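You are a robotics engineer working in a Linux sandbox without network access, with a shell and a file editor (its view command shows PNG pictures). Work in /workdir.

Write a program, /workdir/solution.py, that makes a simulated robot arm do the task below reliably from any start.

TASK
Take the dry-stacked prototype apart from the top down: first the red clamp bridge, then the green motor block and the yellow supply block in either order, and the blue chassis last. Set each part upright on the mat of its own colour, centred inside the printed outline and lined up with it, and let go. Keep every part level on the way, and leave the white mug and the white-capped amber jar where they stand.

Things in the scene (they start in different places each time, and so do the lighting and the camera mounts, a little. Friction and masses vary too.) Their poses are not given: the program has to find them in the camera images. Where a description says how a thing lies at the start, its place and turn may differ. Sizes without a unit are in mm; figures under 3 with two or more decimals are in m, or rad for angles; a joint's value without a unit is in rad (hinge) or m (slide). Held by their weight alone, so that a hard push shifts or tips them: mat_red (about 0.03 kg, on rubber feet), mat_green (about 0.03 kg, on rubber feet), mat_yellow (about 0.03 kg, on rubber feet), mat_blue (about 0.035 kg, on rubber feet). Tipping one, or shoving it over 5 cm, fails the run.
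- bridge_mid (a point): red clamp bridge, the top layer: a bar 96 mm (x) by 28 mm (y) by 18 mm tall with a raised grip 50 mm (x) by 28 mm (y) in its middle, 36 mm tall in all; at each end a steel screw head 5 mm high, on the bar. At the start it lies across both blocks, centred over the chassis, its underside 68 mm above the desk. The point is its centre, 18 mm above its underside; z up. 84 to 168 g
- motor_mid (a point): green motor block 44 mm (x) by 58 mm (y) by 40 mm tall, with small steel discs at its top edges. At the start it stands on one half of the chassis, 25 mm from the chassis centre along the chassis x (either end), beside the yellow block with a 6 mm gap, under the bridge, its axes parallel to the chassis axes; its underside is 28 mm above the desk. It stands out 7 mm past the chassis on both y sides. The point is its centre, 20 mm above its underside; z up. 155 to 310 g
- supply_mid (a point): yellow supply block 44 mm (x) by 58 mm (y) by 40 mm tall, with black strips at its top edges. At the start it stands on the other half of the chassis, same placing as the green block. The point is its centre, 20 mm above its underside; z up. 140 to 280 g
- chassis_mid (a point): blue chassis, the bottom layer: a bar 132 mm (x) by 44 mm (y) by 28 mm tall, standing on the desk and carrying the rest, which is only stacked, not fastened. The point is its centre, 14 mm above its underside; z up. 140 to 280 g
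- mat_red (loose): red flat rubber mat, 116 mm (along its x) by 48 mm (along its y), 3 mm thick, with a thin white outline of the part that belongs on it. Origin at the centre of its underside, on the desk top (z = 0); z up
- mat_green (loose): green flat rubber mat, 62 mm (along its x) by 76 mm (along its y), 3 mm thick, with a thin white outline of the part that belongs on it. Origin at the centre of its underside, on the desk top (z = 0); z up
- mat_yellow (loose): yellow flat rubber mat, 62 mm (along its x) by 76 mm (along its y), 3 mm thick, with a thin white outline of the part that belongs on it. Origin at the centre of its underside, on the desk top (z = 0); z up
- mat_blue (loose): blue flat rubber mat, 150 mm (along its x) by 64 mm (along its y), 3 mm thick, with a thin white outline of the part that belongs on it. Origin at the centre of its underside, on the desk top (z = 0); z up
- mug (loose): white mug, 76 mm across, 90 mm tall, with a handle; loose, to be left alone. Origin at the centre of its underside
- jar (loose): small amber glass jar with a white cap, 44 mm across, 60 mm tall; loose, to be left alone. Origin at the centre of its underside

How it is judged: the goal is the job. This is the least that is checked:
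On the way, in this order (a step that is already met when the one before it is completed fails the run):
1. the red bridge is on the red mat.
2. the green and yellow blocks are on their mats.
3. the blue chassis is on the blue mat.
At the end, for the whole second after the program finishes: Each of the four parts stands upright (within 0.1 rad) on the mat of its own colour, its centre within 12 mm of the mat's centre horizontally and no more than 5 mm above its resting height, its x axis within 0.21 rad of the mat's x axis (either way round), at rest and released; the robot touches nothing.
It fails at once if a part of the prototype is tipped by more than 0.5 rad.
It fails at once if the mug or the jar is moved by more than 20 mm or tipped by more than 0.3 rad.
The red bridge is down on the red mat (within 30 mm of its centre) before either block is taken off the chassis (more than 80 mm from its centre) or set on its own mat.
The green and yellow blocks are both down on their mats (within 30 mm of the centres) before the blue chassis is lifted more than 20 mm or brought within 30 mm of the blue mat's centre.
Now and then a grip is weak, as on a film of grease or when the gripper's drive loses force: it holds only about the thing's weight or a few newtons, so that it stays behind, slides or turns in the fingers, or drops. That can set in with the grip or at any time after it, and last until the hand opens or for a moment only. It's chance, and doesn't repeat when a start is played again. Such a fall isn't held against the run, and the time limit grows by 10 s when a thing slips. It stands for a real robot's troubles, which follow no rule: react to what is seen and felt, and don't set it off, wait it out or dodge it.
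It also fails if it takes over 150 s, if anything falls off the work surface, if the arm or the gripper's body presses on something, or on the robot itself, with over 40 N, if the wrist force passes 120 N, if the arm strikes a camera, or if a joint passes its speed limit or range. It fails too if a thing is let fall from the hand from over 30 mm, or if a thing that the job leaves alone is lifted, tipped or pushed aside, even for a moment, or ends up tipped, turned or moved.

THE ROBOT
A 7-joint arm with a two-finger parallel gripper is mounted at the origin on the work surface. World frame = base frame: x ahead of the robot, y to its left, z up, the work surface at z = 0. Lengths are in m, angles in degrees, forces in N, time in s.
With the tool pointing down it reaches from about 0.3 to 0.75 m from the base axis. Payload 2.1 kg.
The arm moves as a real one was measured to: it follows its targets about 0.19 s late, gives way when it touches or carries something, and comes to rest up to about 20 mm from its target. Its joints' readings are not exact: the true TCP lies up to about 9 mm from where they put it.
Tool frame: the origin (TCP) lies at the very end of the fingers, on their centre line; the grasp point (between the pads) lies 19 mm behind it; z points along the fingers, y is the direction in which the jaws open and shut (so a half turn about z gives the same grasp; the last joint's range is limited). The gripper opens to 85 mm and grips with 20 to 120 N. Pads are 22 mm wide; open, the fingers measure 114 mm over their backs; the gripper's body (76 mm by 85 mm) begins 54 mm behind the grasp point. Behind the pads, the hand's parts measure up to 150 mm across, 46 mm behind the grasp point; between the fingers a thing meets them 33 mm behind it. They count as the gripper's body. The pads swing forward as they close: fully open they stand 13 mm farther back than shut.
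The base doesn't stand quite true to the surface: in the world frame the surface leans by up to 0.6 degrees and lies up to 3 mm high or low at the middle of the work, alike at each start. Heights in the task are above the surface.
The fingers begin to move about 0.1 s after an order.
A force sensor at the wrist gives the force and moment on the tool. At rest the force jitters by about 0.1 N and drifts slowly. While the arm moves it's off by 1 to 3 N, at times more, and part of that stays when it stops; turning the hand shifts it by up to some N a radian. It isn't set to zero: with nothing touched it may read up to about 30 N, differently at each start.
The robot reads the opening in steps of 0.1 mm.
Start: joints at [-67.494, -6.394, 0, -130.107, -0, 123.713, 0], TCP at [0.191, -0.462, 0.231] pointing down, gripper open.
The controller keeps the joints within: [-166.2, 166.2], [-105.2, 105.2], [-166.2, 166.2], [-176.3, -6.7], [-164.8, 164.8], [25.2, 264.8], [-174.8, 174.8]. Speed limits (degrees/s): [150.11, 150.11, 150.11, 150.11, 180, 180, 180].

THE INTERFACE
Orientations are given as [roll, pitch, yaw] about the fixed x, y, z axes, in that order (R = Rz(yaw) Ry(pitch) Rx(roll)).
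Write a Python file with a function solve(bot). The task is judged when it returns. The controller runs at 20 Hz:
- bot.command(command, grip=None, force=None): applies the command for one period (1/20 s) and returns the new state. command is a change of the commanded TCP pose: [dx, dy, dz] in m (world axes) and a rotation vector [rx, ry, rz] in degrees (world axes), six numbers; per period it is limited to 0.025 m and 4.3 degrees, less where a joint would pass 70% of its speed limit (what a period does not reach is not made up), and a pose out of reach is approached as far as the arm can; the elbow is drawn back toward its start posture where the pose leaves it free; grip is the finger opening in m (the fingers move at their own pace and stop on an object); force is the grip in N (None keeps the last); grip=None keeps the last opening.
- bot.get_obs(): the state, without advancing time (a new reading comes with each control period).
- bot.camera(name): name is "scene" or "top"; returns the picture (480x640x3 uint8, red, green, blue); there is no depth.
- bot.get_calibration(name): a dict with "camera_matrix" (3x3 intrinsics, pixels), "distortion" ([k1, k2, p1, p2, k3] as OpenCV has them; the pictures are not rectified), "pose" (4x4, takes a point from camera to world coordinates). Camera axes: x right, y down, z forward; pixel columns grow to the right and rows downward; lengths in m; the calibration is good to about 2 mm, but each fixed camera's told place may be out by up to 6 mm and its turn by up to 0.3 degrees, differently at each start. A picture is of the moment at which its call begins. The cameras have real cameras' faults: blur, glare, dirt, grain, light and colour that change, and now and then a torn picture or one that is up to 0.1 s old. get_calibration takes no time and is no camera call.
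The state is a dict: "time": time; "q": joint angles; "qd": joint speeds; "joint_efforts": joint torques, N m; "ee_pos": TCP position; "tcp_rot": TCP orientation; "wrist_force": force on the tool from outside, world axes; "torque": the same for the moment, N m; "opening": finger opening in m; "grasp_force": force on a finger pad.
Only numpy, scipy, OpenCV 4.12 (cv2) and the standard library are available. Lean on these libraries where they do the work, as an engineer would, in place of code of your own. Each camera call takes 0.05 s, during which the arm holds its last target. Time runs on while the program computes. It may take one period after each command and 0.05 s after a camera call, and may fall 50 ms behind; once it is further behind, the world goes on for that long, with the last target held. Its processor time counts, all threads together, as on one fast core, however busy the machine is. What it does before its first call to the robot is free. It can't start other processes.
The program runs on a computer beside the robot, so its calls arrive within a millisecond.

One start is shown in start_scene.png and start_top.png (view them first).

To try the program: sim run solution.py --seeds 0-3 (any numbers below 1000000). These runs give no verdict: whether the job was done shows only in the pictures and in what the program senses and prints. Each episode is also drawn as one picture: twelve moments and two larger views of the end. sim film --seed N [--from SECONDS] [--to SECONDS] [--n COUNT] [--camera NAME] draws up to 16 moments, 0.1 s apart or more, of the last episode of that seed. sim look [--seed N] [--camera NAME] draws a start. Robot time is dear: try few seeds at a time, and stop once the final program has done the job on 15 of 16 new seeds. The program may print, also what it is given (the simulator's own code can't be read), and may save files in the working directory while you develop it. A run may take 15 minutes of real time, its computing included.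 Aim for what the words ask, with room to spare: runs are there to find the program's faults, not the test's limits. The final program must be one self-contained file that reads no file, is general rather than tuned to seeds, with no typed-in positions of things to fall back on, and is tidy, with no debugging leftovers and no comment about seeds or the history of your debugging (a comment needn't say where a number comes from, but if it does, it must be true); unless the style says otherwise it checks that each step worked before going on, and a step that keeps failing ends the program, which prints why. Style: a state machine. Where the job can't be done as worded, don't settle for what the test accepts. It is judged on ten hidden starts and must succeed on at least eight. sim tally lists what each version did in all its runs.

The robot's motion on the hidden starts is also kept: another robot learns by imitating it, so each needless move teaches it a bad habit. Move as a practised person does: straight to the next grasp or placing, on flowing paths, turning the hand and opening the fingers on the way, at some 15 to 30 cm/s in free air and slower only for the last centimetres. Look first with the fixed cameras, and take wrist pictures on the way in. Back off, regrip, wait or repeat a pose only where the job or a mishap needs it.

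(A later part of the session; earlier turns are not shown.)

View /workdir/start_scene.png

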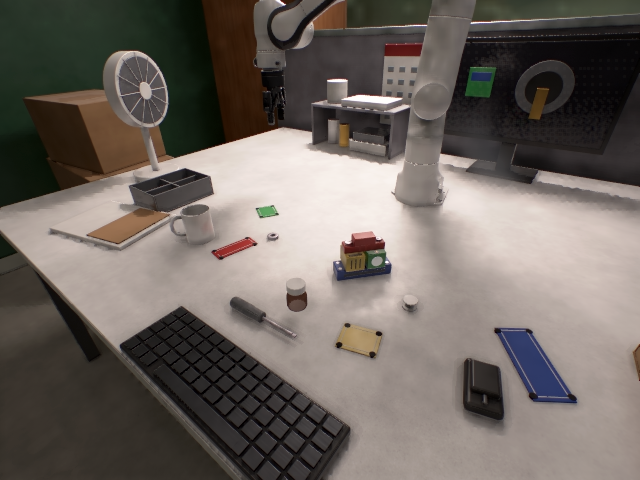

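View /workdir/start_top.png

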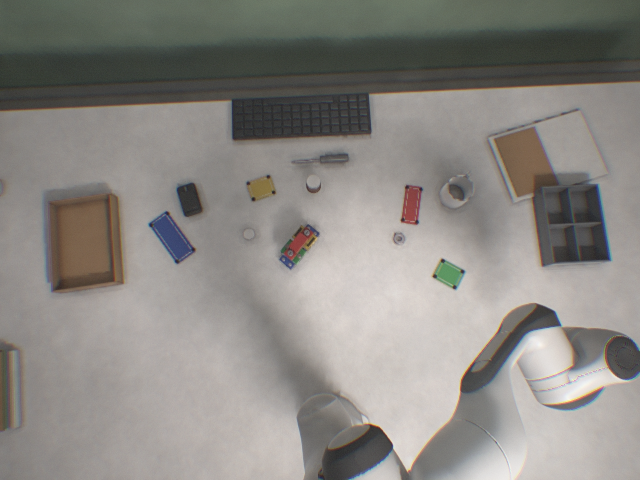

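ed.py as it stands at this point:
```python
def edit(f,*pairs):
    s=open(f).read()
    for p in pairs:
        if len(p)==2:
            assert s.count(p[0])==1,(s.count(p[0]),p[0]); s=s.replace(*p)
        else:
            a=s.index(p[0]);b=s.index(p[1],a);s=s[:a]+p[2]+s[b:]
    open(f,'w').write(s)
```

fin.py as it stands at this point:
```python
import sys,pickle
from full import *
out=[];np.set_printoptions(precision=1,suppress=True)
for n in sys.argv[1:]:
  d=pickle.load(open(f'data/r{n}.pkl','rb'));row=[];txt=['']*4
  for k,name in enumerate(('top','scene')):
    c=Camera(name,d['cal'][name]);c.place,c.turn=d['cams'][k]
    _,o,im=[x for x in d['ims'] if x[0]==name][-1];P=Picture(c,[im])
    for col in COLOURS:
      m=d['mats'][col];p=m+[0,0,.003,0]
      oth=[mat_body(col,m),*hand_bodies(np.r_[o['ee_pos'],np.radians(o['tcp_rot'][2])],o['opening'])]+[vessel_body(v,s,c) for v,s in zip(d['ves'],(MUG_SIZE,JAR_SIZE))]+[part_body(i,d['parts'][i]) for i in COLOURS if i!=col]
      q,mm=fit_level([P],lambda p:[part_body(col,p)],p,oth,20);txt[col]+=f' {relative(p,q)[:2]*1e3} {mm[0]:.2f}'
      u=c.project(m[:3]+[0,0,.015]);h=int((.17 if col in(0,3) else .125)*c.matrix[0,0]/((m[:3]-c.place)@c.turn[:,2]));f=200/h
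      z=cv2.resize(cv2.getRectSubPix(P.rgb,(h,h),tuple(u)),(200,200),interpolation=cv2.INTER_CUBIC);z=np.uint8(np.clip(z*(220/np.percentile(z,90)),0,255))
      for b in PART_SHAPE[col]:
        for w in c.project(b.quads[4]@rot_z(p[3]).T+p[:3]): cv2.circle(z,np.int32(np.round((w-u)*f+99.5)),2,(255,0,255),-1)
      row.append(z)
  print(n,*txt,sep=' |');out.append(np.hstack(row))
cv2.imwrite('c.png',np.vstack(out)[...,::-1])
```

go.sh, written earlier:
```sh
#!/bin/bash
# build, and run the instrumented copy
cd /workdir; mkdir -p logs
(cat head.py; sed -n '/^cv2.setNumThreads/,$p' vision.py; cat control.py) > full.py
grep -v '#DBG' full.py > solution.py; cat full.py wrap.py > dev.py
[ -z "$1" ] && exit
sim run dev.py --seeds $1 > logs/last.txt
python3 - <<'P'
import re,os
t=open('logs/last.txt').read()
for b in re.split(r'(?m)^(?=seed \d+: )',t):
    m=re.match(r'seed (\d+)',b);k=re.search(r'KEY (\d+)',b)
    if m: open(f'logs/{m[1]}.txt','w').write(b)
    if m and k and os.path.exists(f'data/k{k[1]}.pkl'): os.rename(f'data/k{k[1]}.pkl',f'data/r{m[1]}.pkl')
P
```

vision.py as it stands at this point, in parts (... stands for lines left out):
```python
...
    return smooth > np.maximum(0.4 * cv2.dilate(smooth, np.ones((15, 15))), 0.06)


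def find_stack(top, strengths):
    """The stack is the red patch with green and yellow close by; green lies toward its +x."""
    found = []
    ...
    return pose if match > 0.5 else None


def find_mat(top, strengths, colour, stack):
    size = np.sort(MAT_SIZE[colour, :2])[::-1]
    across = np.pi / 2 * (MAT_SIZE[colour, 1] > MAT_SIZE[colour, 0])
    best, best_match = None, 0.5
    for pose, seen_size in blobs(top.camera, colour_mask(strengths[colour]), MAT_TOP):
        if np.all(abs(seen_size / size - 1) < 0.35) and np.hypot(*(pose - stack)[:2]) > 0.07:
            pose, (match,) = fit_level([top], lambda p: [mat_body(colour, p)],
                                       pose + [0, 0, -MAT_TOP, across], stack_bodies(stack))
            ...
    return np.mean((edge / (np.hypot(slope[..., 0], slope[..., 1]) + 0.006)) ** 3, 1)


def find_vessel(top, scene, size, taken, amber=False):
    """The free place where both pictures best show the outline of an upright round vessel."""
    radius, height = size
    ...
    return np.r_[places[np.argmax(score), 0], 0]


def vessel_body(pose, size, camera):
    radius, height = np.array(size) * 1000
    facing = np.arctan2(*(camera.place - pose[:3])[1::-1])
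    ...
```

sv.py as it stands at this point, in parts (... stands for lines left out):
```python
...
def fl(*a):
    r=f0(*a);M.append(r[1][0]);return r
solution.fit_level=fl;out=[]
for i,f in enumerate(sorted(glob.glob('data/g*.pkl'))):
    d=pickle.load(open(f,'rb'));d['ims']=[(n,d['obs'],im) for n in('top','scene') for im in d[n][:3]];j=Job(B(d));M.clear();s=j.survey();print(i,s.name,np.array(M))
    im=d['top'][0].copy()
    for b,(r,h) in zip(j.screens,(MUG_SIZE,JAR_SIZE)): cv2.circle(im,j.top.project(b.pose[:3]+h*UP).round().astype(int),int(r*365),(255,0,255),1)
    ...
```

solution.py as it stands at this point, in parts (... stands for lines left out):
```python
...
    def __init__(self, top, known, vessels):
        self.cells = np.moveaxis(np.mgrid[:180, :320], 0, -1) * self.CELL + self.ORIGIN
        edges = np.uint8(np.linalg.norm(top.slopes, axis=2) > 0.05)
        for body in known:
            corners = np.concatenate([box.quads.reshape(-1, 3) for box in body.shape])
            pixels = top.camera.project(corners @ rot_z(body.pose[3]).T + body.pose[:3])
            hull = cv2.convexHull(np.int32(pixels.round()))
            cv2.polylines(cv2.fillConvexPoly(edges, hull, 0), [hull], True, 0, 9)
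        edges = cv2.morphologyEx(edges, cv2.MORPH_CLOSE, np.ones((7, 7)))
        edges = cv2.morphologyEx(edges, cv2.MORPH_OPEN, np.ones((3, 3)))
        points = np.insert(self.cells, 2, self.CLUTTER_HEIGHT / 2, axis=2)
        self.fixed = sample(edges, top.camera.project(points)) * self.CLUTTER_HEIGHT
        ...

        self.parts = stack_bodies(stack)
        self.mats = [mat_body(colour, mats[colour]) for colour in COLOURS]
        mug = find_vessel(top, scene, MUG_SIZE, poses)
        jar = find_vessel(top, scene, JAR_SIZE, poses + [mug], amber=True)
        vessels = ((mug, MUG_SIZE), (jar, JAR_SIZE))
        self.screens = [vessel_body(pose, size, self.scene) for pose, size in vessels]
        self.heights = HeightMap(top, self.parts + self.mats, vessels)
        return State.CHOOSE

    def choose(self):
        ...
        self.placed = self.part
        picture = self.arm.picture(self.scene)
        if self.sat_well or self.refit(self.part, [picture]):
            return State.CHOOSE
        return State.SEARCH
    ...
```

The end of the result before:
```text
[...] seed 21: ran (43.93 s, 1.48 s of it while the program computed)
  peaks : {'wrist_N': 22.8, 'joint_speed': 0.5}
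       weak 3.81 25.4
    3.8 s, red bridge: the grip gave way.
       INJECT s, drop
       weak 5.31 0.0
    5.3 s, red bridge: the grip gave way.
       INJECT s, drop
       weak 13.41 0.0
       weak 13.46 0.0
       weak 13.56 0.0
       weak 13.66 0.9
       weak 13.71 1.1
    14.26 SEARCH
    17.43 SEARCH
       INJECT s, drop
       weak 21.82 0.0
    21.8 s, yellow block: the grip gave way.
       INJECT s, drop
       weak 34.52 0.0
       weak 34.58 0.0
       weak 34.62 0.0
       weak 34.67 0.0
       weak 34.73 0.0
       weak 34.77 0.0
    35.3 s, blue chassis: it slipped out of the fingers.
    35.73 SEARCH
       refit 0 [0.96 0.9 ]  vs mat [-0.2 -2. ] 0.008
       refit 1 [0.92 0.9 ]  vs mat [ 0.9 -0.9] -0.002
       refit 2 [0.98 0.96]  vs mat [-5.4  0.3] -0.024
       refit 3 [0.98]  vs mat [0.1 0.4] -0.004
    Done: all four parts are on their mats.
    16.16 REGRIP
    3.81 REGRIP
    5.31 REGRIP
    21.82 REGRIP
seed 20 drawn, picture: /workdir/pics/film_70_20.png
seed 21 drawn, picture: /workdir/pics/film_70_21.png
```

```bash
cd /workdir; python3 - <<'E'
from ed import edit
edit('vision.py',("def find_stack","def find_mat",'''def silhouette(camera, bodies, margin):
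    """A mask of the pixels that the bodies cover, grown by a margin in pixels."""
    mask = np.zeros((HEIGHT, WIDTH), np.uint8)
    for body in bodies:
        corners = np.concatenate([box.quads.reshape(-1, 3) for box in body.shape])
        pixels = camera.project(corners @ rot_z(body.pose[3]).T + body.pose[:3])
        cv2.fillConvexPoly(mask, cv2.convexHull(np.int32(pixels.round())), 1)
    return cv2.dilate(mask, np.ones((2 * margin + 1, 2 * margin + 1)))


def find_stack(top, strengths):
    """The stack is the red patch with green and yellow close by; green lies toward its +x."""
    red = np.uint8(colour_mask(strengths[RED]))
    parted = cv2.erode(red, np.ones((3, 3)))
    guesses = [pose * [1, 1, 0, 1] + [0, 0, 0, turn] for mask in (red, parted)
               for pose, _ in blobs(top.camera, mask, 0.09) for turn in (0, np.pi)]

    def promise(guess):
        level = View(top, stack_bodies(guess), []).level
        return level[GREEN] * level[YELLOW]

    for guess in sorted(guesses, key=promise, reverse=True)[:4]:
        pose, (match,) = fit_level([top], stack_bodies, guess, [], 12)
        if match > 0.55:
            return pose
    return None


'''),
("    for pose, seen_size in blobs(top.camera, colour_mask(strengths[colour]), MAT_TOP):\n        if np.all(abs(seen_size / size - 1) < 0.35) and np.hypot(*(pose - stack)[:2]) > 0.07:",
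 "    mask = colour_mask(strengths[colour]) & (silhouette(top.camera, stack_bodies(stack), 1) == 0)\n    for pose, seen_size in blobs(top.camera, mask, MAT_TOP):\n        if np.all(abs(seen_size / size - 1) < 0.35):"),
("def find_vessel","def vessel_body",'''def find_vessel(top, scene, size, known, amber=False):
    """The free place where both pictures best show the outline of an upright round vessel."""
    radius, height = size
    angles = np.linspace(0, 2 * np.pi, 16, endpoint=False)
    ring = np.c_[np.cos(angles), np.sin(angles), 0 * angles]
    colours = scene.balanced()

    def rim(picture, places):
        return edge_support(picture, places + radius * ring + height * UP, np.cross(UP, ring))

    def walls(places, reach):
        aside = np.cross(UP, places - scene.camera.place)
        aside *= reach / np.linalg.norm(aside, axis=2, keepdims=True)
        axis = places + np.outer([0.15, 0.3, 0.45, 0.6], height * UP)
        return np.hstack([axis + aside, axis - aside])

    def promise(places):
        if not amber:
            return rim(top, places)
        red, _, blue = sample(colours, scene.camera.project(walls(places, 0.6 * radius))).T
        return rim(top, places) * np.clip((red - blue) / (red + blue + 0.1), 0.01, 0.15).mean(0)

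    places = np.mgrid[0.2:0.8:0.005, -0.6:0.6:0.005, 0:1].reshape(3, -1).T
    places = places[within_reach(places), None]
    taken = sample(silhouette(top.camera, known, 3), top.camera.project(places + height * UP))
    places = places[taken[:, 0] == 0]
    places = places[np.argsort(-promise(places))[:400]]
    places = (places + np.mgrid[-1:2, -1:2, 0:1].reshape(3, -1).T * 0.0017).reshape(-1, 1, 3)
    score = (promise(places) * (rim(scene, places) + 0.2)
             * (edge_support(scene, walls(places, radius), UP) + 0.2))
    return np.r_[places[np.argmax(score), 0], 0]


'''))
edit('control.py',("        for body in known:","        edges = cv2.morph","        edges[silhouette(top.camera, known, 4) > 0] = 0\n"),
("        mug = find_vessel","        vessels =",'''        known = self.parts + self.mats
        mug = find_vessel(top, scene, MUG_SIZE, known)
        mug_body = vessel_body(mug, MUG_SIZE, self.scene)
        jar = find_vessel(top, scene, JAR_SIZE, known + [mug_body], amber=True)
'''),
("        vessels = ((mug","        return State.CHOOSE",'''        self.screens = [mug_body, vessel_body(jar, JAR_SIZE, self.scene)]
        self.heights = HeightMap(top, known, ((mug, MUG_SIZE), (jar, JAR_SIZE)))
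'''))
edit('sv.py',("sorted(glob.glob('data/g*.pkl'))","sorted(glob.glob('data/[gs]*.pkl'))"),("print(i,s.name,np.array(M))","print(i,s.name,round(M[0],2),[b.pose[:2] for b in j.screens])"))
E
./go.sh; python3 sv.py; python3 fin.py 20 21; sed -n '/21.82 REGRIP/,/^3[0-9]/p' logs/21.txt | cut -c1-160
```

View /workdir/c.png

```bash
cd /workdir; sed -n '/^GOOD_MATCH/,$p' solution.py; awk 'length>100{print FILENAME": "FNR": "$0}' solution.py
```

```text
0 CHOOSE 0.86 [array([ 0.64, -0.38]), array([ 0.61, -0.02])]
1 CHOOSE 0.75 [array([ 0.63, -0.38]), array([0.64, 0.01])]
2 CHOOSE 0.83 [array([ 0.66, -0.36]), array([0.63, 0.02])]
3 CHOOSE 0.86 [array([ 0.67, -0.41]), array([0.62, 0.03])]
4 CHOOSE 0.82 [array([ 0.65, -0.41]), array([ 0.67, -0.04])]
5 CHOOSE 0.85 [array([ 0.66, -0.41]), array([ 0.65, -0.03])]
6 CHOOSE 0.86 [array([ 0.63, -0.38]), array([ 0.64, -0.  ])]
7 CHOOSE 0.84 [array([ 0.66, -0.39]), array([0.61, 0.02])]
8 CHOOSE 0.81 [array([ 0.64, -0.41]), array([ 0.64, -0.02])]
9 CHOOSE 0.84 [array([ 0.65, -0.39]), array([ 0.63, -0.01])]
10 CHOOSE 0.83 [array([ 0.65, -0.41]), array([0.65, 0.02])]
11 CHOOSE 0.87 [array([ 0.66, -0.35]), array([0.64, 0.  ])]
12 CHOOSE 0.79 [array([ 0.64, -0.36]), array([ 0.66, -0.02])]
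13 CHOOSE 0.85 [array([ 0.64, -0.38]), array([ 0.63, -0.01])]
14 CHOOSE 0.85 [array([ 0.62, -0.42]), array([0.68, 0.01])]
15 CHOOSE 0.77 [array([ 0.64, -0.39]), array([0.63, 0.01])]
16 CHOOSE 0.73 [array([ 0.63, -0.39]), array([ 0.65, -0.01])]
17 CHOOSE 0.85 [array([ 0.64, -0.38]), array([0.64, 0.  ])]
18 CHOOSE 0.78 [array([ 0.61, -0.38]), array([0.64, 0.01])]
19 CHOOSE 0.82 [array([ 0.62, -0.36]), array([0.67, 0.01])]
20 CHOOSE 0.79 [array([ 0.62, -0.39]), array([0.63, 0.01])]
21 CHOOSE 0.84 [array([ 0.6, -0.4]), array([0.58, 0.04])]
22 CHOOSE 0.8 [array([ 0.65, -0.39]), array([ 0.65, -0.01])]
23 CHOOSE 0.84 [array([ 0.63, -0.39]), array([0.66, 0.  ])]
24 CHOOSE 0.82 [array([ 0.63, -0.41]), array([ 0.6 , -0.02])]
25 CHOOSE 0.87 [array([ 0.75, -0.01]), array([0.35, 0.45])]
26 CHOOSE 0.78 [array([ 0.63, -0.38]), array([ 0.64, -0.01])]
27 CHOOSE 0.78 [array([ 0.64, -0.4 ]), array([0.65, 0.  ])]
28 CHOOSE 0.8 [array([ 0.64, -0.39]), array([0.63, 0.01])]
29 CHOOSE 0.88 [array([ 0.63, -0.39]), array([ 0.65, -0.01])]
30 CHOOSE 0.6 [array([ 0.69, -0.35]), array([0.59, 0.06])]
31 CHOOSE 0.84 [array([ 0.64, -0.39]), array([0.63, 0.01])]
32 CHOOSE 0.83 [array([ 0.67, -0.36]), array([ 0.67, -0.02])]
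33 CHOOSE 0.84 [array([ 0.61, -0.37]), array([ 0.62, -0.06])]
34 CHOOSE 0.82 [array([ 0.65, -0.4 ]), array([ 0.66, -0.02])]
35 CHOOSE 0.74 [array([ 0.64, -0.39]), array([0.64, 0.01])]
36 CHOOSE 0.88 [array([ 0.63, -0.38]), array([0.64, 0.01])]
37 CHOOSE 0.81 [array([ 0.63, -0.38]), array([ 0.65, -0.  ])]
38 CHOOSE 0.85 [array([ 0.65, -0.41]), array([ 0.66, -0.04])]
39 CHOOSE 0.82 [array([ 0.6 , -0.41]), array([0.66, 0.01])]
40 CHOOSE 0.85 [array([ 0.65, -0.4 ]), array([0.6 , 0.05])]
41 CHOOSE 0.86 [array([ 0.63, -0.39]), array([0.63, 0.  ])]
20 | [-2.  1.] 0.87 [-0.8  1. ] 0.83 | [1.  1.2] 0.95 [1.4 1.3] 0.94 | [-1.2 -2.3] 0.97 [-1.3 -3.4] 0.94 | [-4.2 -1.9] 0.24 [-0.2  0.4] 0.97
21 | [-0.4 -1.8] 0.90 [-0.2 -2.3] 0.96 | [1.6 0.5] 0.91 [ 0.7 -1.2] 0.92 | [-5.8  0.5] 0.96 [-3.6  0.7] 0.98 | [-0.6 -0.1] 0.00 [0.1 0.4] 0.98
    21.82 REGRIP
       cap [34.02  1.  ]
       22.12 kf sight_wrist [ 0.1 -0.1] 0.0
    22.43 GRIP
       cap [34.  1.]
       22.48 kf sight_wrist [0.1 0.2] 0.0
       grip 0.056956 55.965229868888855 [ 6.0000e-01 -1.7000e+00 -1.7300e+01  3.1391e+03]
       22.82 kf grip [-0. -0.] 0.0
    22.82 CARRY
       part 0.98
       24.38 kf update_held [-2.4  2.9] 2.1
       cap [33.87  1.  ]
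       24.48 kf sight_wrist [0.4 0.4] 0.2
       touch 1.3 [  1.  -2. -24.] [-0.7 -0.3 -0.4  0.  -0.2  3.2] [-0.6 -0.4  0.5  0.1 -2.8 -0.8] est [-0.9 -0.3]
    24.82 INSPECT
       24.82 kf update_held [-0.8] 0.4
       part 0.98
       24.82 kf update_held [-1.3  1.6] 1.2
       stands [-1.8  0.1]
    24.88 RELEASE
       cap [33.95  1.  ]
       24.93 kf sight_wrist [0.5 0.2] 0.2
    25.18 CHOOSE
       refit 1 [0.94 0.91] moved [-0.1  0.   0.  -1.2] vs mat [11.4 -2.5] -0.012
    25.18 REACH
       fingers 0.53
       cap [33.5   0.92]
       27.73 kf sight_wrist [-1.4 -0.2] 1.1
       reach err [-0.5 -0.8  1.3 -6.3] 0.25 green block 0.044
    28.02 CONFIRM
       refit 2 [0.96] moved [  3.9   1.3   0.  -19.4] vs mat [-5.9 -0.2] -0.019
    28.02 GRIP
       cap [33.43  0.9 ]
       28.07 kf sight_wrist [-0.1  0. ] 0.0
       grip 0.043152 51.31388604640961 [-1.2000e+00 -3.0000e-01 -1.4800e+01  1.5749e+03]
       28.43 kf grip [ 0. -0.] 0.0
    28.43 CARRY
       part 0.78
       cap [33.49  0.92]
       29.27 kf sight_wrist [-0.2  0. ] 0.0
       touch -0.0 [ 7. -2.  4.] [-0.5 -0.5 -0.2  0.1  0.2  5.5] [ 0.3  0.  -2.1  0.7  0.   2.1] est [-0.1  0.1]
    29.82 INSPECT
       29.82 kf update_held [0.] 0.0
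       part 0.83
       29.82 kf update_held [ 0.8 -0.1] 0.1
       stands [-0.  0.]
    29.88 RELEASE
       cap [33.41  0.96]
       29.93 kf sight_wrist [ 0.1 -0.1] 0.0
    30.18 CHOOSE
       refit 3 [0.99] moved [ 1.4 -0.6  0.   5.6] vs mat [-141.1 -369.1] 0.391
    30.18 REACH
       fingers 0.51
       cap [33.8   0.96]
       32.02 kf sight_wrist [-0.1  0.4] 0.1
       reach err [-0.9  0.3  0.7  0.2] 0.25 blue chassis 0.044
    32.33 CONFIRM
       refit 1 [0.94 0.91] moved [-0.3  1.1  0.  -9.5] vs mat [ 0.8 -0.8] -0.012
    32.33 GRIP
       cap [33.86  0.98]
       32.38 kf sight_wrist [-0.1  0.1] 0.0
       grip 0.04292 54.73635971546173 [ 1.0000e-01  4.0000e-01 -8.2000e+00  3.1416e+03]
       32.73 kf grip [-0. -0.] 0.0
    32.73 CARRY
       INJECT s, drop
       weak 34.52 0.0
       weak 34.58 0.0
       weak 34.62 0.0
       weak 34.67 0.0
       weak 34.73 0.0
       weak 34.77 0.0
    35.3 s, blue chassis: it slipped out of the fingers.
    35.33 LET_GO
       cap [33.95  0.96]
       35.38 kf sight_wrist [-0.5 -0.2] 0.2
    35.73 SEARCH
       relocate [ 578.   29.    0. 1449.] [0.69] 351.88004
       relocate [ 600.  102.    0. 3358.] [0] 96.22926
       relocate [ 575.   20.    0. 1720.] [0.71] 404.3128
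       relocate [ 571.   50.    0. 1878.] [0.86] 715.7027
       relocate [ 570.   49.    0. 1721.] [0.97] 872.23004
       rival 0.967 0.767
       rival 0.967 0.726
       rival 0.967 0.944
       refit 0 [0.96 0.89] moved [-0.  -0.1  0.   0.9] vs mat [-0.3 -2. ] 0.008
       refit 1 [0.93] moved [0.5 0.2 0.  4. ] vs mat [ 0.5 -1.3] -0.008
       refit 2 [0.98 0.96] moved [-0.4  0.1  0.   3.9] vs mat [-5.6 -0.4] -0.015
       refit 0 [0.77 0.77] moved [ 0.4  0.4  0.  -3.8] vs mat [-0.1 -0.6] -0.004
       refit 0 [0.78] moved [0.3 0.5 0.  2.6] vs mat [-0.  -0.6] 0.003
       refit 1 [0.79] moved [-0.1 -0.1  0.   3.3] vs mat [0.  0.1] 0.003
       refit 2 [0.   0.83] moved [0.2 0.6 0.  5.1] vs mat [-0.3 -0.6] 0.005
       refit 2 [0.83] moved [-0.   0.7  0.   9.3] vs mat [-0.1 -0.7] 0.009
       refit 3 [0.97] moved [-0.4 -0.1  0.   0.3] vs mat [-0.4 -0. ] 0.0
    36.31 CHOOSE
       refit 3 [0.97] moved [0.  0.1 0.  0.1] vs mat [ -27.4 -219.3] 1.441
    36.31 REACH
       fingers 0
       cap [33.83  1.  ]
       37.31 kf sight_wrist [ 0.2 -0.1] 0.0
       reach err [-0.7 -1.3  2.3  2.2] 0.3 blue chassis 0.044
    37.56 GRIP
       cap [33.96  1.  ]
       37.61 kf sight_wrist [ 0.  -0.5] 0.2
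       grip 0.04292 54.61828887462616 [-6.0000e-01  2.0000e-01 -8.4000e+00  3.1383e+03]
       37.96 kf grip [ 0. -0.] 0.0
    37.96 CARRY
       part 0.98
       40.36 kf update_held [1.6 0.5] 0.6
       cap [33.93  0.98]
       40.46 kf sight_wrist [ 0.1 -0. ] 0.0
       touch 0.4 [  6.  -0. -20.] [-0.6 -0.2  0.1 -0.  -0.   3.3] [0.6 0.5 0.2 1.6 0.3 4.4] est [-0.7 -0.3]
    40.86 INSPECT
       40.86 kf update_held [-0.1] 0.0
       part 0.97
       40.86 kf update_held [0.7 0.2] 0.1
       stands [-0.2 -0. ]
    40.91 RELEASE
       cap [34.03  1.  ]
       40.96 kf sight_wrist [ 0.  -0.2] 0.0
    41.21 CHOOSE
    41.21 WITHDRAW
       refit 0 [0.96 0.9 ] moved [-0.   0.   0.   0.1] vs mat [-0.2 -2. ] 0.008
       refit 1 [0.92 0.9 ] moved [-0.5 -0.1  0.   5.9] vs mat [ 0.9 -0.9] -0.002
       refit 2 [0.98 0.96] moved [-0.  -0.   0.  -0.1] vs mat [-5.4  0.3] -0.024
       refit 3 [0.98] moved [0.1 0.4 0.  0.3] vs mat [0.1 0.4] -0.004
    Done: all four parts are on their mats.
    kfstate [1.8, 0.9, 5.0, 0.6, -2.7, 0.0, 1.2, 3.8, 5.4, 0.5, 3.4, -4.0, -0.1, 0.4, 0.1, -0.2]
seed 20 drawn, picture: /workdir/pics/film_70_20.png
seed 21 drawn, picture: /workdir/pics/film_70_21.png
2 run
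```

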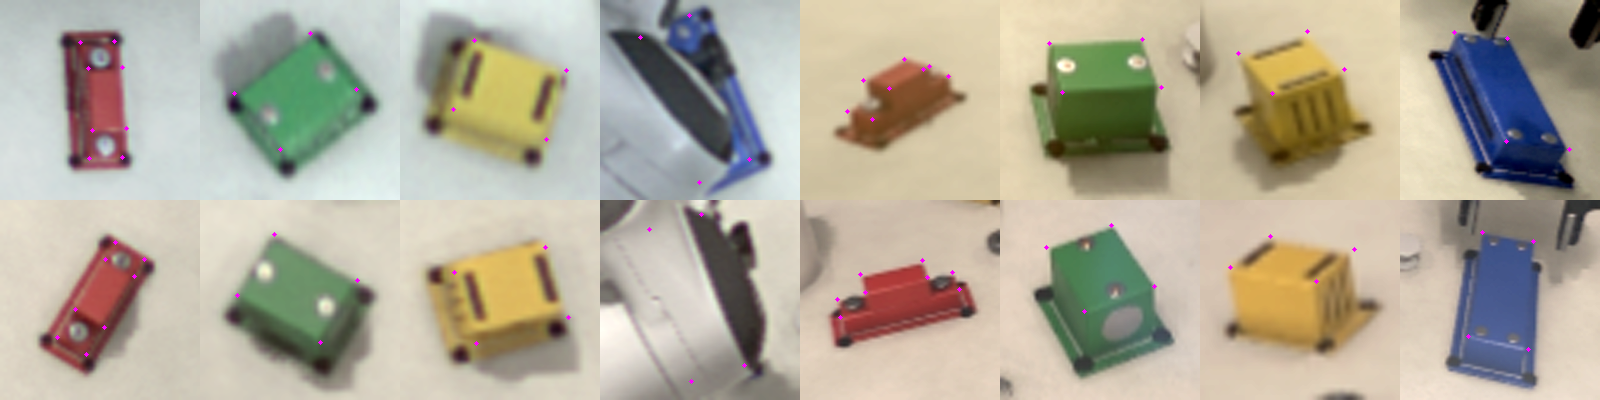

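```text
GOOD_MATCH = 0.8
NUDGE_LIMITS = (0.004, 0.08)  # a held part further off its mat's centre and axis is nudged
REDO_LIMITS = (0.008, 0.14)   # a released part further off is taken up again
MAX_SURVEYS, MAX_GRASPS, MAX_NUDGES, MAX_SEARCHES, MAX_BUMPS = 5, 5, 2, 3, 3


class State(Enum):
    SURVEY = auto()
    CHOOSE = auto()
    REACH = auto()
    CONFIRM = auto()
    GRIP = auto()
    REGRIP = auto()
    CARRY = auto()
    BACK_OFF = auto()
    INSPECT = auto()
    NUDGE = auto()
    RELEASE = auto()
    LET_GO = auto()
    SEARCH = auto()
    WITHDRAW = auto()
    DONE = auto()


class JobFailed(Exception):
    pass


class Job:
    """The state machine: each state has a method of its name that returns the next state."""

    def __init__(self, bot):
        self.bot = bot
        self.top, self.scene = (Camera(name, bot.get_calibration(name))
                                for name in ("top", "scene"))
        self.arm = Arm(bot)
        self.hand_eye = self.arm.hand_eye
        self.parts, self.mats, self.screens, self.heights = [], [], [], None
        self.placed = None   # the part released last
        self.part = None     # the part being moved
        self.grasp = None    # the tool pose at which it is taken
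        self.width = None    # its width between the jaws
        self.in_hand = None  # its pose in the tool's frame
        self.sat_well = False  # whether it touched the mat at the expected height
        self.surveys = self.nudges = self.searches = self.bumps = 0
        self.grasps = [0] * len(COLOURS)

    def run(self):
        state = State.SURVEY
        try:
            while state is not State.DONE:
                state = getattr(self, state.name.lower())()
            print("Done: all four parts are on their mats.")
        except JobFailed as reason:
            print(f"Stopped in {state.name}: {reason}.")

    # States

    def survey(self):
        """Finds the stack, the mats, the mug and the jar, and aligns the cameras on them."""
        self.surveys += 1
        top, scene = (Picture(camera, [self.bot.camera(camera.name) for _ in range(3)])
                      for camera in (self.top, self.scene))
        strengths = top.strengths()
        stack = find_stack(top, strengths)
        mats = [] if stack is None else [find_mat(top, strengths, c, stack) for c in COLOURS]
        if stack is None or any(mat is None for mat in mats):
            if self.surveys == MAX_SURVEYS:
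                raise JobFailed("the stack or a mat is not to be seen")
            return State.SURVEY

        poses = mats + [stack]
        models = [(lambda p, c=c: [mat_body(c, p)], stack_bodies(stack), MAT_TOP) for c in COLOURS]
        sightings = []
        for pose, (make, others, middle) in zip(poses, models + [(stack_bodies, [], 0.06)]):
            second, (match,) = fit_level([scene], make, pose, others, 15)
            sightings.append([pose[:3] + middle * UP, None])
            if match > GOOD_MATCH:
                sightings[-1][1] = second[:3] + middle * UP
                pose[3] = (pose[3] + second[3]) / 2
        for pose, place in zip(poses, align_cameras((self.top, self.scene), sightings)):
            pose[:2] = place

        self.parts = stack_bodies(stack)
        self.mats = [mat_body(colour, mats[colour]) for colour in COLOURS]
        known = self.parts + self.mats
        mug = find_vessel(top, scene, MUG_SIZE, known)
        mug_body = vessel_body(mug, MUG_SIZE, self.scene)
        jar = find_vessel(top, scene, JAR_SIZE, known + [mug_body], amber=True)
        self.screens = [mug_body, vessel_body(jar, JAR_SIZE, self.scene)]
        self.heights = HeightMap(top, known, ((mug, MUG_SIZE), (jar, JAR_SIZE)))
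        return State.CHOOSE

    def choose(self):
        """Picks the next part: the bridge, the block nearer to the hand, the other, the chassis."""
        for layer in ((RED,), (GREEN, YELLOW), (BLUE,)):
            left = [self.parts[c] for c in layer if not self.on_mat(self.parts[c], REDO_LIMITS)]
            if left:
                here = self.arm.pose()
                self.part = min(left, key=lambda part: np.hypot(*(part.pose - here)[:2]))
                self.count_grasp()
                self.nudges = self.searches = 0
                self.refit(self.part, self.pictures)
                return State.REACH
        return State.WITHDRAW

    def reach(self):
        """Brings the open fingers round the part, sighting the hand on the way in."""
        arm, start = self.arm, self.arm.pose()
        self.grasp, self.width = self.choose_grasp(start)
        goal = self.grasp
        opening = spread_for(self.width) if self.pictures else arm.opening
        self.heights.set_parts(self.parts)
        underside = np.vstack([hand_underside(width, 0.012) for width in (opening, arm.opening)])
        route = plan_route(self.heights, start, goal, underside, 0, 0, loaded=False)
        looks = [(0.75, self.sight_fingers), (0.65, self.sight_wrist)]
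        for time_left in arm.follow(plan_move(route, start, goal), looks, linger=0.8):
            pose = arm.pose()
            if pose[2] > route[0, 2] - CLEARANCE:
                arm.opening = opening
            if arm.push() > 10:
                return self.mishap("the fingers landed on something")
            if time_left < 0.3 and np.linalg.norm((pose - goal)[:3]) < 0.003:
                break
        if np.linalg.norm((arm.pose() - goal)[:3]) > 0.008:
            return self.mishap("the hand did not get there")
        return State.GRIP if self.placed is None else State.CONFIRM

    def confirm(self):
        """Checks the part released last, now that the hand no longer hides it."""
        placed, self.placed = self.placed, None
        if placed is self.part:
            return State.GRIP
        self.refit(placed, self.pictures)
        return State.GRIP if self.on_mat(placed, REDO_LIMITS) else State.CHOOSE

    def grip(self):
        """Closes the fingers, checks the hold and notes how the part sits in the hand."""
        arm = self.arm
        self.move_fingers(self.width - 0.01, self.grasp)
        if abs(arm.obs["opening"] - self.width) > 0.005:
            return self.mishap("the fingers did not close on it")
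        if arm.obs["grasp_force"] < WEAK_FORCE:
            return self.mishap("the grip is weak", State.REGRIP)
        self.in_hand = relative(arm.pose(), self.part.pose)
        self.in_hand[1] = 0
        self.in_hand[3] = np.round(self.in_hand[3] / (np.pi / 2)) * np.pi / 2
        self.hand_eye.new_grasp()
        along_pads = rot_z(arm.pose()[3]).T[[0, 2]]
        self.hand_eye.update(arm.obs, self.held_reading()[:3], self.part.pose[:3], along_pads,
                             np.diag([0.0015, 0.0015, 0.0005]) ** 2, held=True)
        return State.CARRY

    def regrip(self):
        """Sets a weakly held part back where it has only just been lifted from, and opens."""
        self.count_grasp()
        for _ in self.arm.follow(np.linspace(self.arm.pose(), self.grasp, 8)):
            if self.arm.push() > 5:
                break
        self.move_fingers(spread_for(self.width), self.arm.pose())
        return State.GRIP

    def carry(self):
        """Lifts the part, takes it to its mat and lowers it until it touches."""
        start, goal = self.arm.pose(), self.placing_pose()
        self.heights.set_parts(self.other_parts())
        half = PART_SIZE[self.part.colour] / 2 + 0.012
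        load = patch(half[0], half[1], 0) @ rot_z(self.in_hand[3]).T + self.in_hand[:3]
        underside = np.vstack([hand_underside(self.width, 0.012), load])
        route = plan_route(self.heights, start, goal, underside, 0.04, 0.04, loaded=True)
        looks = [(1.4, self.sight_part), (1.3, self.sight_wrist)]
        return self.set_down(plan_move(route, start, goal, touch=True), looks)

    def back_off(self):
        """Lifts the part clear of something that it met on the way."""
        self.bumps += 1
        if self.bumps > MAX_BUMPS:
            raise JobFailed(f"the {self.name} keeps meeting something on the way")
        self.lift(0.03, loaded=True)
        return State.CARRY

    def inspect(self):
        """Looks at where the part stands while the fingers still hold it."""
        standing = np.r_[self.held_pose()[:2], MAT_TOP]
        self.update_held(standing, UP[None], 0.001 ** 2 * np.eye(3))
        self.sight_part()
        self.part.pose = self.held_pose()
        self.part.pose[2] = MAT_TOP
        if self.on_mat(self.part, NUDGE_LIMITS) or self.nudges >= MAX_NUDGES:
            return State.RELEASE
        return State.NUDGE

    def nudge(self):
        """Lifts the part just clear of the mat and sets it down in the middle."""
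        self.nudges += 1
        start, goal = self.arm.pose(), self.placing_pose()
        hop = np.array([0, 0, 0.008, 0])
        path = timed([start, start + hop, goal + hop, goal - 2 * hop],
                     [0.15, 0.4, 3 * hop[2] / TOUCH_SPEED])
        return self.set_down(path, [])

    def release(self):
        """Lets go; a part that did not sit true in the fingers is looked for afresh."""
        self.move_fingers(self.width + 0.018, self.arm.pose())
        if self.arm.obs["opening"] < self.width + 0.005:
            raise JobFailed("the fingers do not open")
        self.placed = self.part
        picture = self.arm.picture(self.scene)
        if self.sat_well or self.refit(self.part, [picture]):
            return State.CHOOSE
        return State.SEARCH

    def let_go(self):
        """Opens the fingers after a mishap."""
        self.move_fingers(spread_for(self.width), self.arm.pose())
        return State.SEARCH

    def search(self):
        """Finds the part after a mishap; the arm moves out of the way only if it has to."""
        self.take_pictures()
        if self.relocate(0.9 - 0.05 * self.searches):
            for body in self.other_parts() + self.mats:
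                self.refit(body, self.pictures)
            return State.CHOOSE
        if self.searches == MAX_SEARCHES:
            raise JobFailed(f"the {self.name} has tipped over or is not to be seen")
        self.searches += 1
        self.stand_aside()
        return State.SEARCH

    def withdraw(self):
        """Lifts the hand clear and checks all parts once more."""
        self.lift(0.07)
        self.take_pictures()
        for part in self.parts:
            self.refit(part, self.pictures)
        done = all(self.on_mat(part, REDO_LIMITS) for part in self.parts)
        return State.DONE if done else State.CHOOSE

    # Steps shared by states

    def count_grasp(self):
        if self.grasps[self.part.colour] == MAX_GRASPS:
            raise JobFailed(f"{MAX_GRASPS} tries did not get the {self.name} onto its mat")
        self.grasps[self.part.colour] += 1

    def mishap(self, what, remedy=State.LET_GO):
        print(f"{self.arm.time:.1f} s, {self.name}: {what}.")
        return remedy

    def move_fingers(self, opening, pose):
        """Holds a pose until the fingers have opened or closed, and sights the wrist meanwhile."""
        arm, since, before = self.arm, self.arm.time, self.arm.obs["opening"]
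        arm.opening = opening
        for _ in arm.follow([pose], [(np.inf, self.sight_wrist)], linger=1.5):
            now = arm.obs["opening"]
            if abs(now - opening) < 0.002 or (arm.time > since + 0.3 and abs(now - before) < 0.0005):
                break
            before = now

    def set_down(self, path, looks):
        """Follows a path that ends below the mat, until the part touches or is lost."""
        arm = self.arm
        since = arm.time
        for _ in arm.follow(path, looks, linger=0.5, loaded=True):
            if arm.obs["opening"] < self.width - 0.006:
                arm.brake()
                return self.mishap("it slipped out of the fingers")
            if arm.obs["grasp_force"] < WEAK_FORCE:
                if np.linalg.norm((arm.pose() - self.grasp)[:3]) < 0.012:
                    return self.mishap("the grip gave way", State.REGRIP)
                self.hand_eye.doubt_grasp(0.008)
            miss = self.held_pose() - self.mat_pose(self.part)
            height = miss[2]
            if arm.time > since + 0.6 and arm.push() > (2.5 if height < 0.006 else 6):
                if np.hypot(*miss[:2]) > 0.025 or height > 0.03:
                    return State.BACK_OFF
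                self.sat_well = abs(height) < 0.005
                arm.rest()
                return State.INSPECT
        return self.mishap("no touch was felt on the mat")

    def lift(self, height, loaded=False):
        start = self.arm.pose()
        self.arm.move(timed([start, start + [0, 0, height, 0]], [height / RISE_SPEED]), loaded)

    def stand_aside(self):
        """Swings the arm about its base, toward the middle of the desk and past it if need be."""
        start = self.arm.pose()
        bearing = np.arctan2(start[1], start[0])
        swing = -np.copysign(0.6, bearing)
        goal = np.r_[rot_z(bearing + swing) @ [0.38, 0, 0.16], start[3] + swing]
        self.heights.set_parts(self.other_parts())
        rise = max(0.13 - start[2], 0)
        route = plan_route(self.heights, start, goal, hand_underside(MAX_OPENING, 0.012), rise, 0,
                           loaded=False)
        self.arm.move(plan_move(route, start, goal))

    # Geometry of the grasp

    @property
    def name(self):
        return NAMES[self.part.colour]

    def other_parts(self):
        return [part for part in self.parts if part is not self.part]

    def mat_pose(self, part):
        return self.mats[part.colour].pose + [0, 0, MAT_TOP, 0]

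    def on_mat(self, part, limits):
        miss = part.pose - self.mat_pose(part)
        return np.linalg.norm(miss[:3]) < limits[0] and abs(wrap_half(miss[3])) < limits[1]

    def held_reading(self):
        return compose(self.arm.reading()[POSE_PART], self.in_hand)

    def held_pose(self):
        reading = self.held_reading()
        return np.r_[self.hand_eye.correct(self.arm.obs, reading[:3], held=True), reading[3]]

    def placing_pose(self):
        """The tool pose that puts the held part on its mat, whichever way round is nearer."""
        here = self.arm.pose()
        mat, held = self.mat_pose(self.part), relative(here, self.held_pose())
        goal = nearest_turn(mat - [0, 0, 0, held[3]], here[3])
        return compose(goal, np.r_[-held[:3], 0])

    def has_neighbour(self):
        """Whether the other block stands too close along the part's x for a finger to go between."""
        offsets = [abs(relative(self.part.pose, other.pose)[:3]) for other in self.other_parts()]
        return any(np.all(offset < (0.085, 0.04, 0.01)) for offset in offsets)

    def choose_grasp(self, start):
        """The tool pose and jaw width with room at both ends and the least turning."""
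        colour = self.part.colour
        self.heights.set_parts(self.other_parts())
        options = []
        for turn, width in ((0, PART_SIZE[colour, 1]), (np.pi / 2, PART_SIZE[colour, 0])):
            if turn and (width > MAX_OPENING - 0.02 or self.has_neighbour()):
                continue
            height = PART_SIZE[colour, 2] - GRIP_DEPTH[colour] - finger_setback(width)
            hold = np.array([0, 0, height, turn])
            underside = hand_underside(spread_for(width), 0.005)
            for grasp in wrist_turns(compose(self.part.pose, hold)):
                place = nearest_turn(compose(self.mat_pose(self.part), hold), grasp[3])
                ends = np.array([grasp, place])
                clashes = np.sum(self.heights.floors(ends, underside) > ends[:, 2:3])
                turning = abs(grasp[3] - start[3]) + abs(place[3] - grasp[3])
                options.append((turning + 0.3 * clashes, grasp, width))
        return min(options, key=lambda option: option[0])[1:]

    # Looking

    @property
    def pictures(self):
        return list(self.arm.latest.values())

    def take_pictures(self):
        for camera in (self.top, self.scene):
            self.arm.picture(camera)

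    def surroundings(self, body):
        hand = hand_bodies(self.arm.pose(), self.arm.obs["opening"])
        return [other for other in (*self.parts, *self.mats, *self.screens, *hand)
                if other is not body]

    def sight_wrist(self):
        arm = self.arm
        picture = arm.picture(self.top)
        reading, plane = wrist_cap(arm.obs["q"])
        seen = find_wrist_cap(picture, self.hand_eye.correct(arm.obs, reading), plane)
        if seen is not None:
            self.hand_eye.update(arm.obs, reading, *arm.sighting(self.top, seen, 0.0008))

    def sight_fingers(self):
        arm = self.arm
        picture = arm.picture(self.scene)
        fingers, rest = hand_bodies(arm.pose(), arm.obs["opening"])
        shift, match = fit_across(picture, fingers, [rest, *self.parts, *self.screens])
        if match > 0.6:
            seen = fingers.pose[:3] + shift
            self.hand_eye.update(arm.obs, arm.reading()[:3], *arm.sighting(self.scene, seen, 0.0012))

    def sight_part(self):
        arm = self.arm
        picture = arm.picture(self.scene)
        held = part_body(self.part.colour, self.held_pose())
        shift, match = fit_across(picture, held, self.surroundings(self.part))
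        if match > GOOD_MATCH:
            seen = held.pose[:3] + shift
            self.update_held(*arm.sighting(self.scene, seen, 0.0015))

    def update_held(self, seen, axes, noise):
        """Takes in where the held part is; if that is a surprise, it has slid in the fingers."""
        sighting = (self.arm.obs, self.held_reading()[:3], seen, axes, noise)
        if not self.hand_eye.update(*sighting, held=True):
            self.hand_eye.doubt_grasp(0.01)
            self.hand_eye.update(*sighting, held=True)

    def unblocked(self, pictures, point):
        """The pictures in which the arm's links do not hide a point."""
        joints = np.vstack([joint_frames(self.arm.obs["q"])[0], self.arm.pose()[:3] + 0.2 * UP])
        links = np.linspace(joints[:-1], joints[1:], 8).reshape(-1, 3) - point
        return [picture for picture in pictures
                if np.linalg.norm(links @ picture.camera.across(point).T, axis=1).min() > 0.12]

    def refit(self, body, pictures):
        """Updates the pose of a resting part or mat; False if it is not clearly seen there."""
        pictures = self.unblocked(pictures, body.pose[:3])
        if not pictures:
            return False
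        pose, matches = fit_level(pictures, body.at, body.pose, self.surroundings(body))
        if min(matches) < GOOD_MATCH:
            return self.refit(body, [p for p, match in zip(pictures, matches) if match > min(matches)])
        body.pose = pose
        return True

    def support_height(self, place):
        """The height of what the current part would stand on at a place."""
        tops = [0]
        for bodies, sizes in ((self.mats, MAT_SIZE), (self.other_parts(), PART_SIZE)):
            for body in bodies:
                size = sizes[body.colour]
                offset = relative(body.pose, np.r_[place[:2], 0, 0])[:2]
                if np.all(abs(offset) < size[:2] / 2 + 0.006):
                    tops.append(body.pose[2] + size[2])
        return max(tops)

    def relocate(self, least_match):
        """Looks for the current part where it stood, under the hand and where its colour shows."""
        colour, others = self.part.colour, self.surroundings(self.part)
        middle = PART_SIZE[colour, 2] / 2
        places = [self.part.pose[:3], self.arm.pose()[:3]]
        for picture in self.pictures:
            camera = picture.camera
            for pose, _ in blobs(camera, colour_mask(picture.strengths()[colour]), middle):
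                for level in STACK_LEVELS:
                    place = camera.on_level(camera.project(pose[:3]), level + middle)
                    if abs(self.support_height(place) - level) < 0.005:
                        places.append(place)

        def clear(body):
            return self.unblocked(self.pictures, body.pose[:3])

        def score(body):
            return evidence(clear(body), body, others)

        guesses = []
        for place in places:
            turned = [part_body(colour, np.r_[place[:2], self.support_height(place), yaw])
                      for yaw in wrap_half(self.part.pose[3]) + np.arange(6) * np.pi / 6]
            guesses += sorted(turned, key=score)[-2:]
        found = []
        for guess in sorted(filter(clear, guesses), key=score)[-5:]:
            guess.pose, matches = fit_level(clear(guess), guess.at, guess.pose, others, 15)
            supported = abs(self.support_height(guess.pose) - guess.pose[2]) < 0.005
            if supported and max(matches) > least_match:
                found.append(guess)
        best = max(found, key=score, default=None)
        if best is None or not looks_upright(clear(best), best, others):
            return False
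        self.part.pose = best.pose
        return True


def solve(bot):
    Job(bot).run()
solution.py: 590:         """For each tool pose and each point of the underside, the tool height at which it touches."""
solution.py: 899:         """Place, measured axes and covariance for a point on the hand; pictures are a little old."""
solution.py: 1165:             if abs(now - opening) < 0.002 or (arm.time > since + 0.3 and abs(now - before) < 0.0005):
solution.py: 1238:         """Whether the other block stands too close along the part's x for a finger to go between."""
solution.py: 1291:             self.hand_eye.update(arm.obs, arm.reading()[:3], *arm.sighting(self.scene, seen, 0.0012))
solution.py: 1323:             return self.refit(body, [p for p, match in zip(pictures, matches) if match > min(matches)])
```

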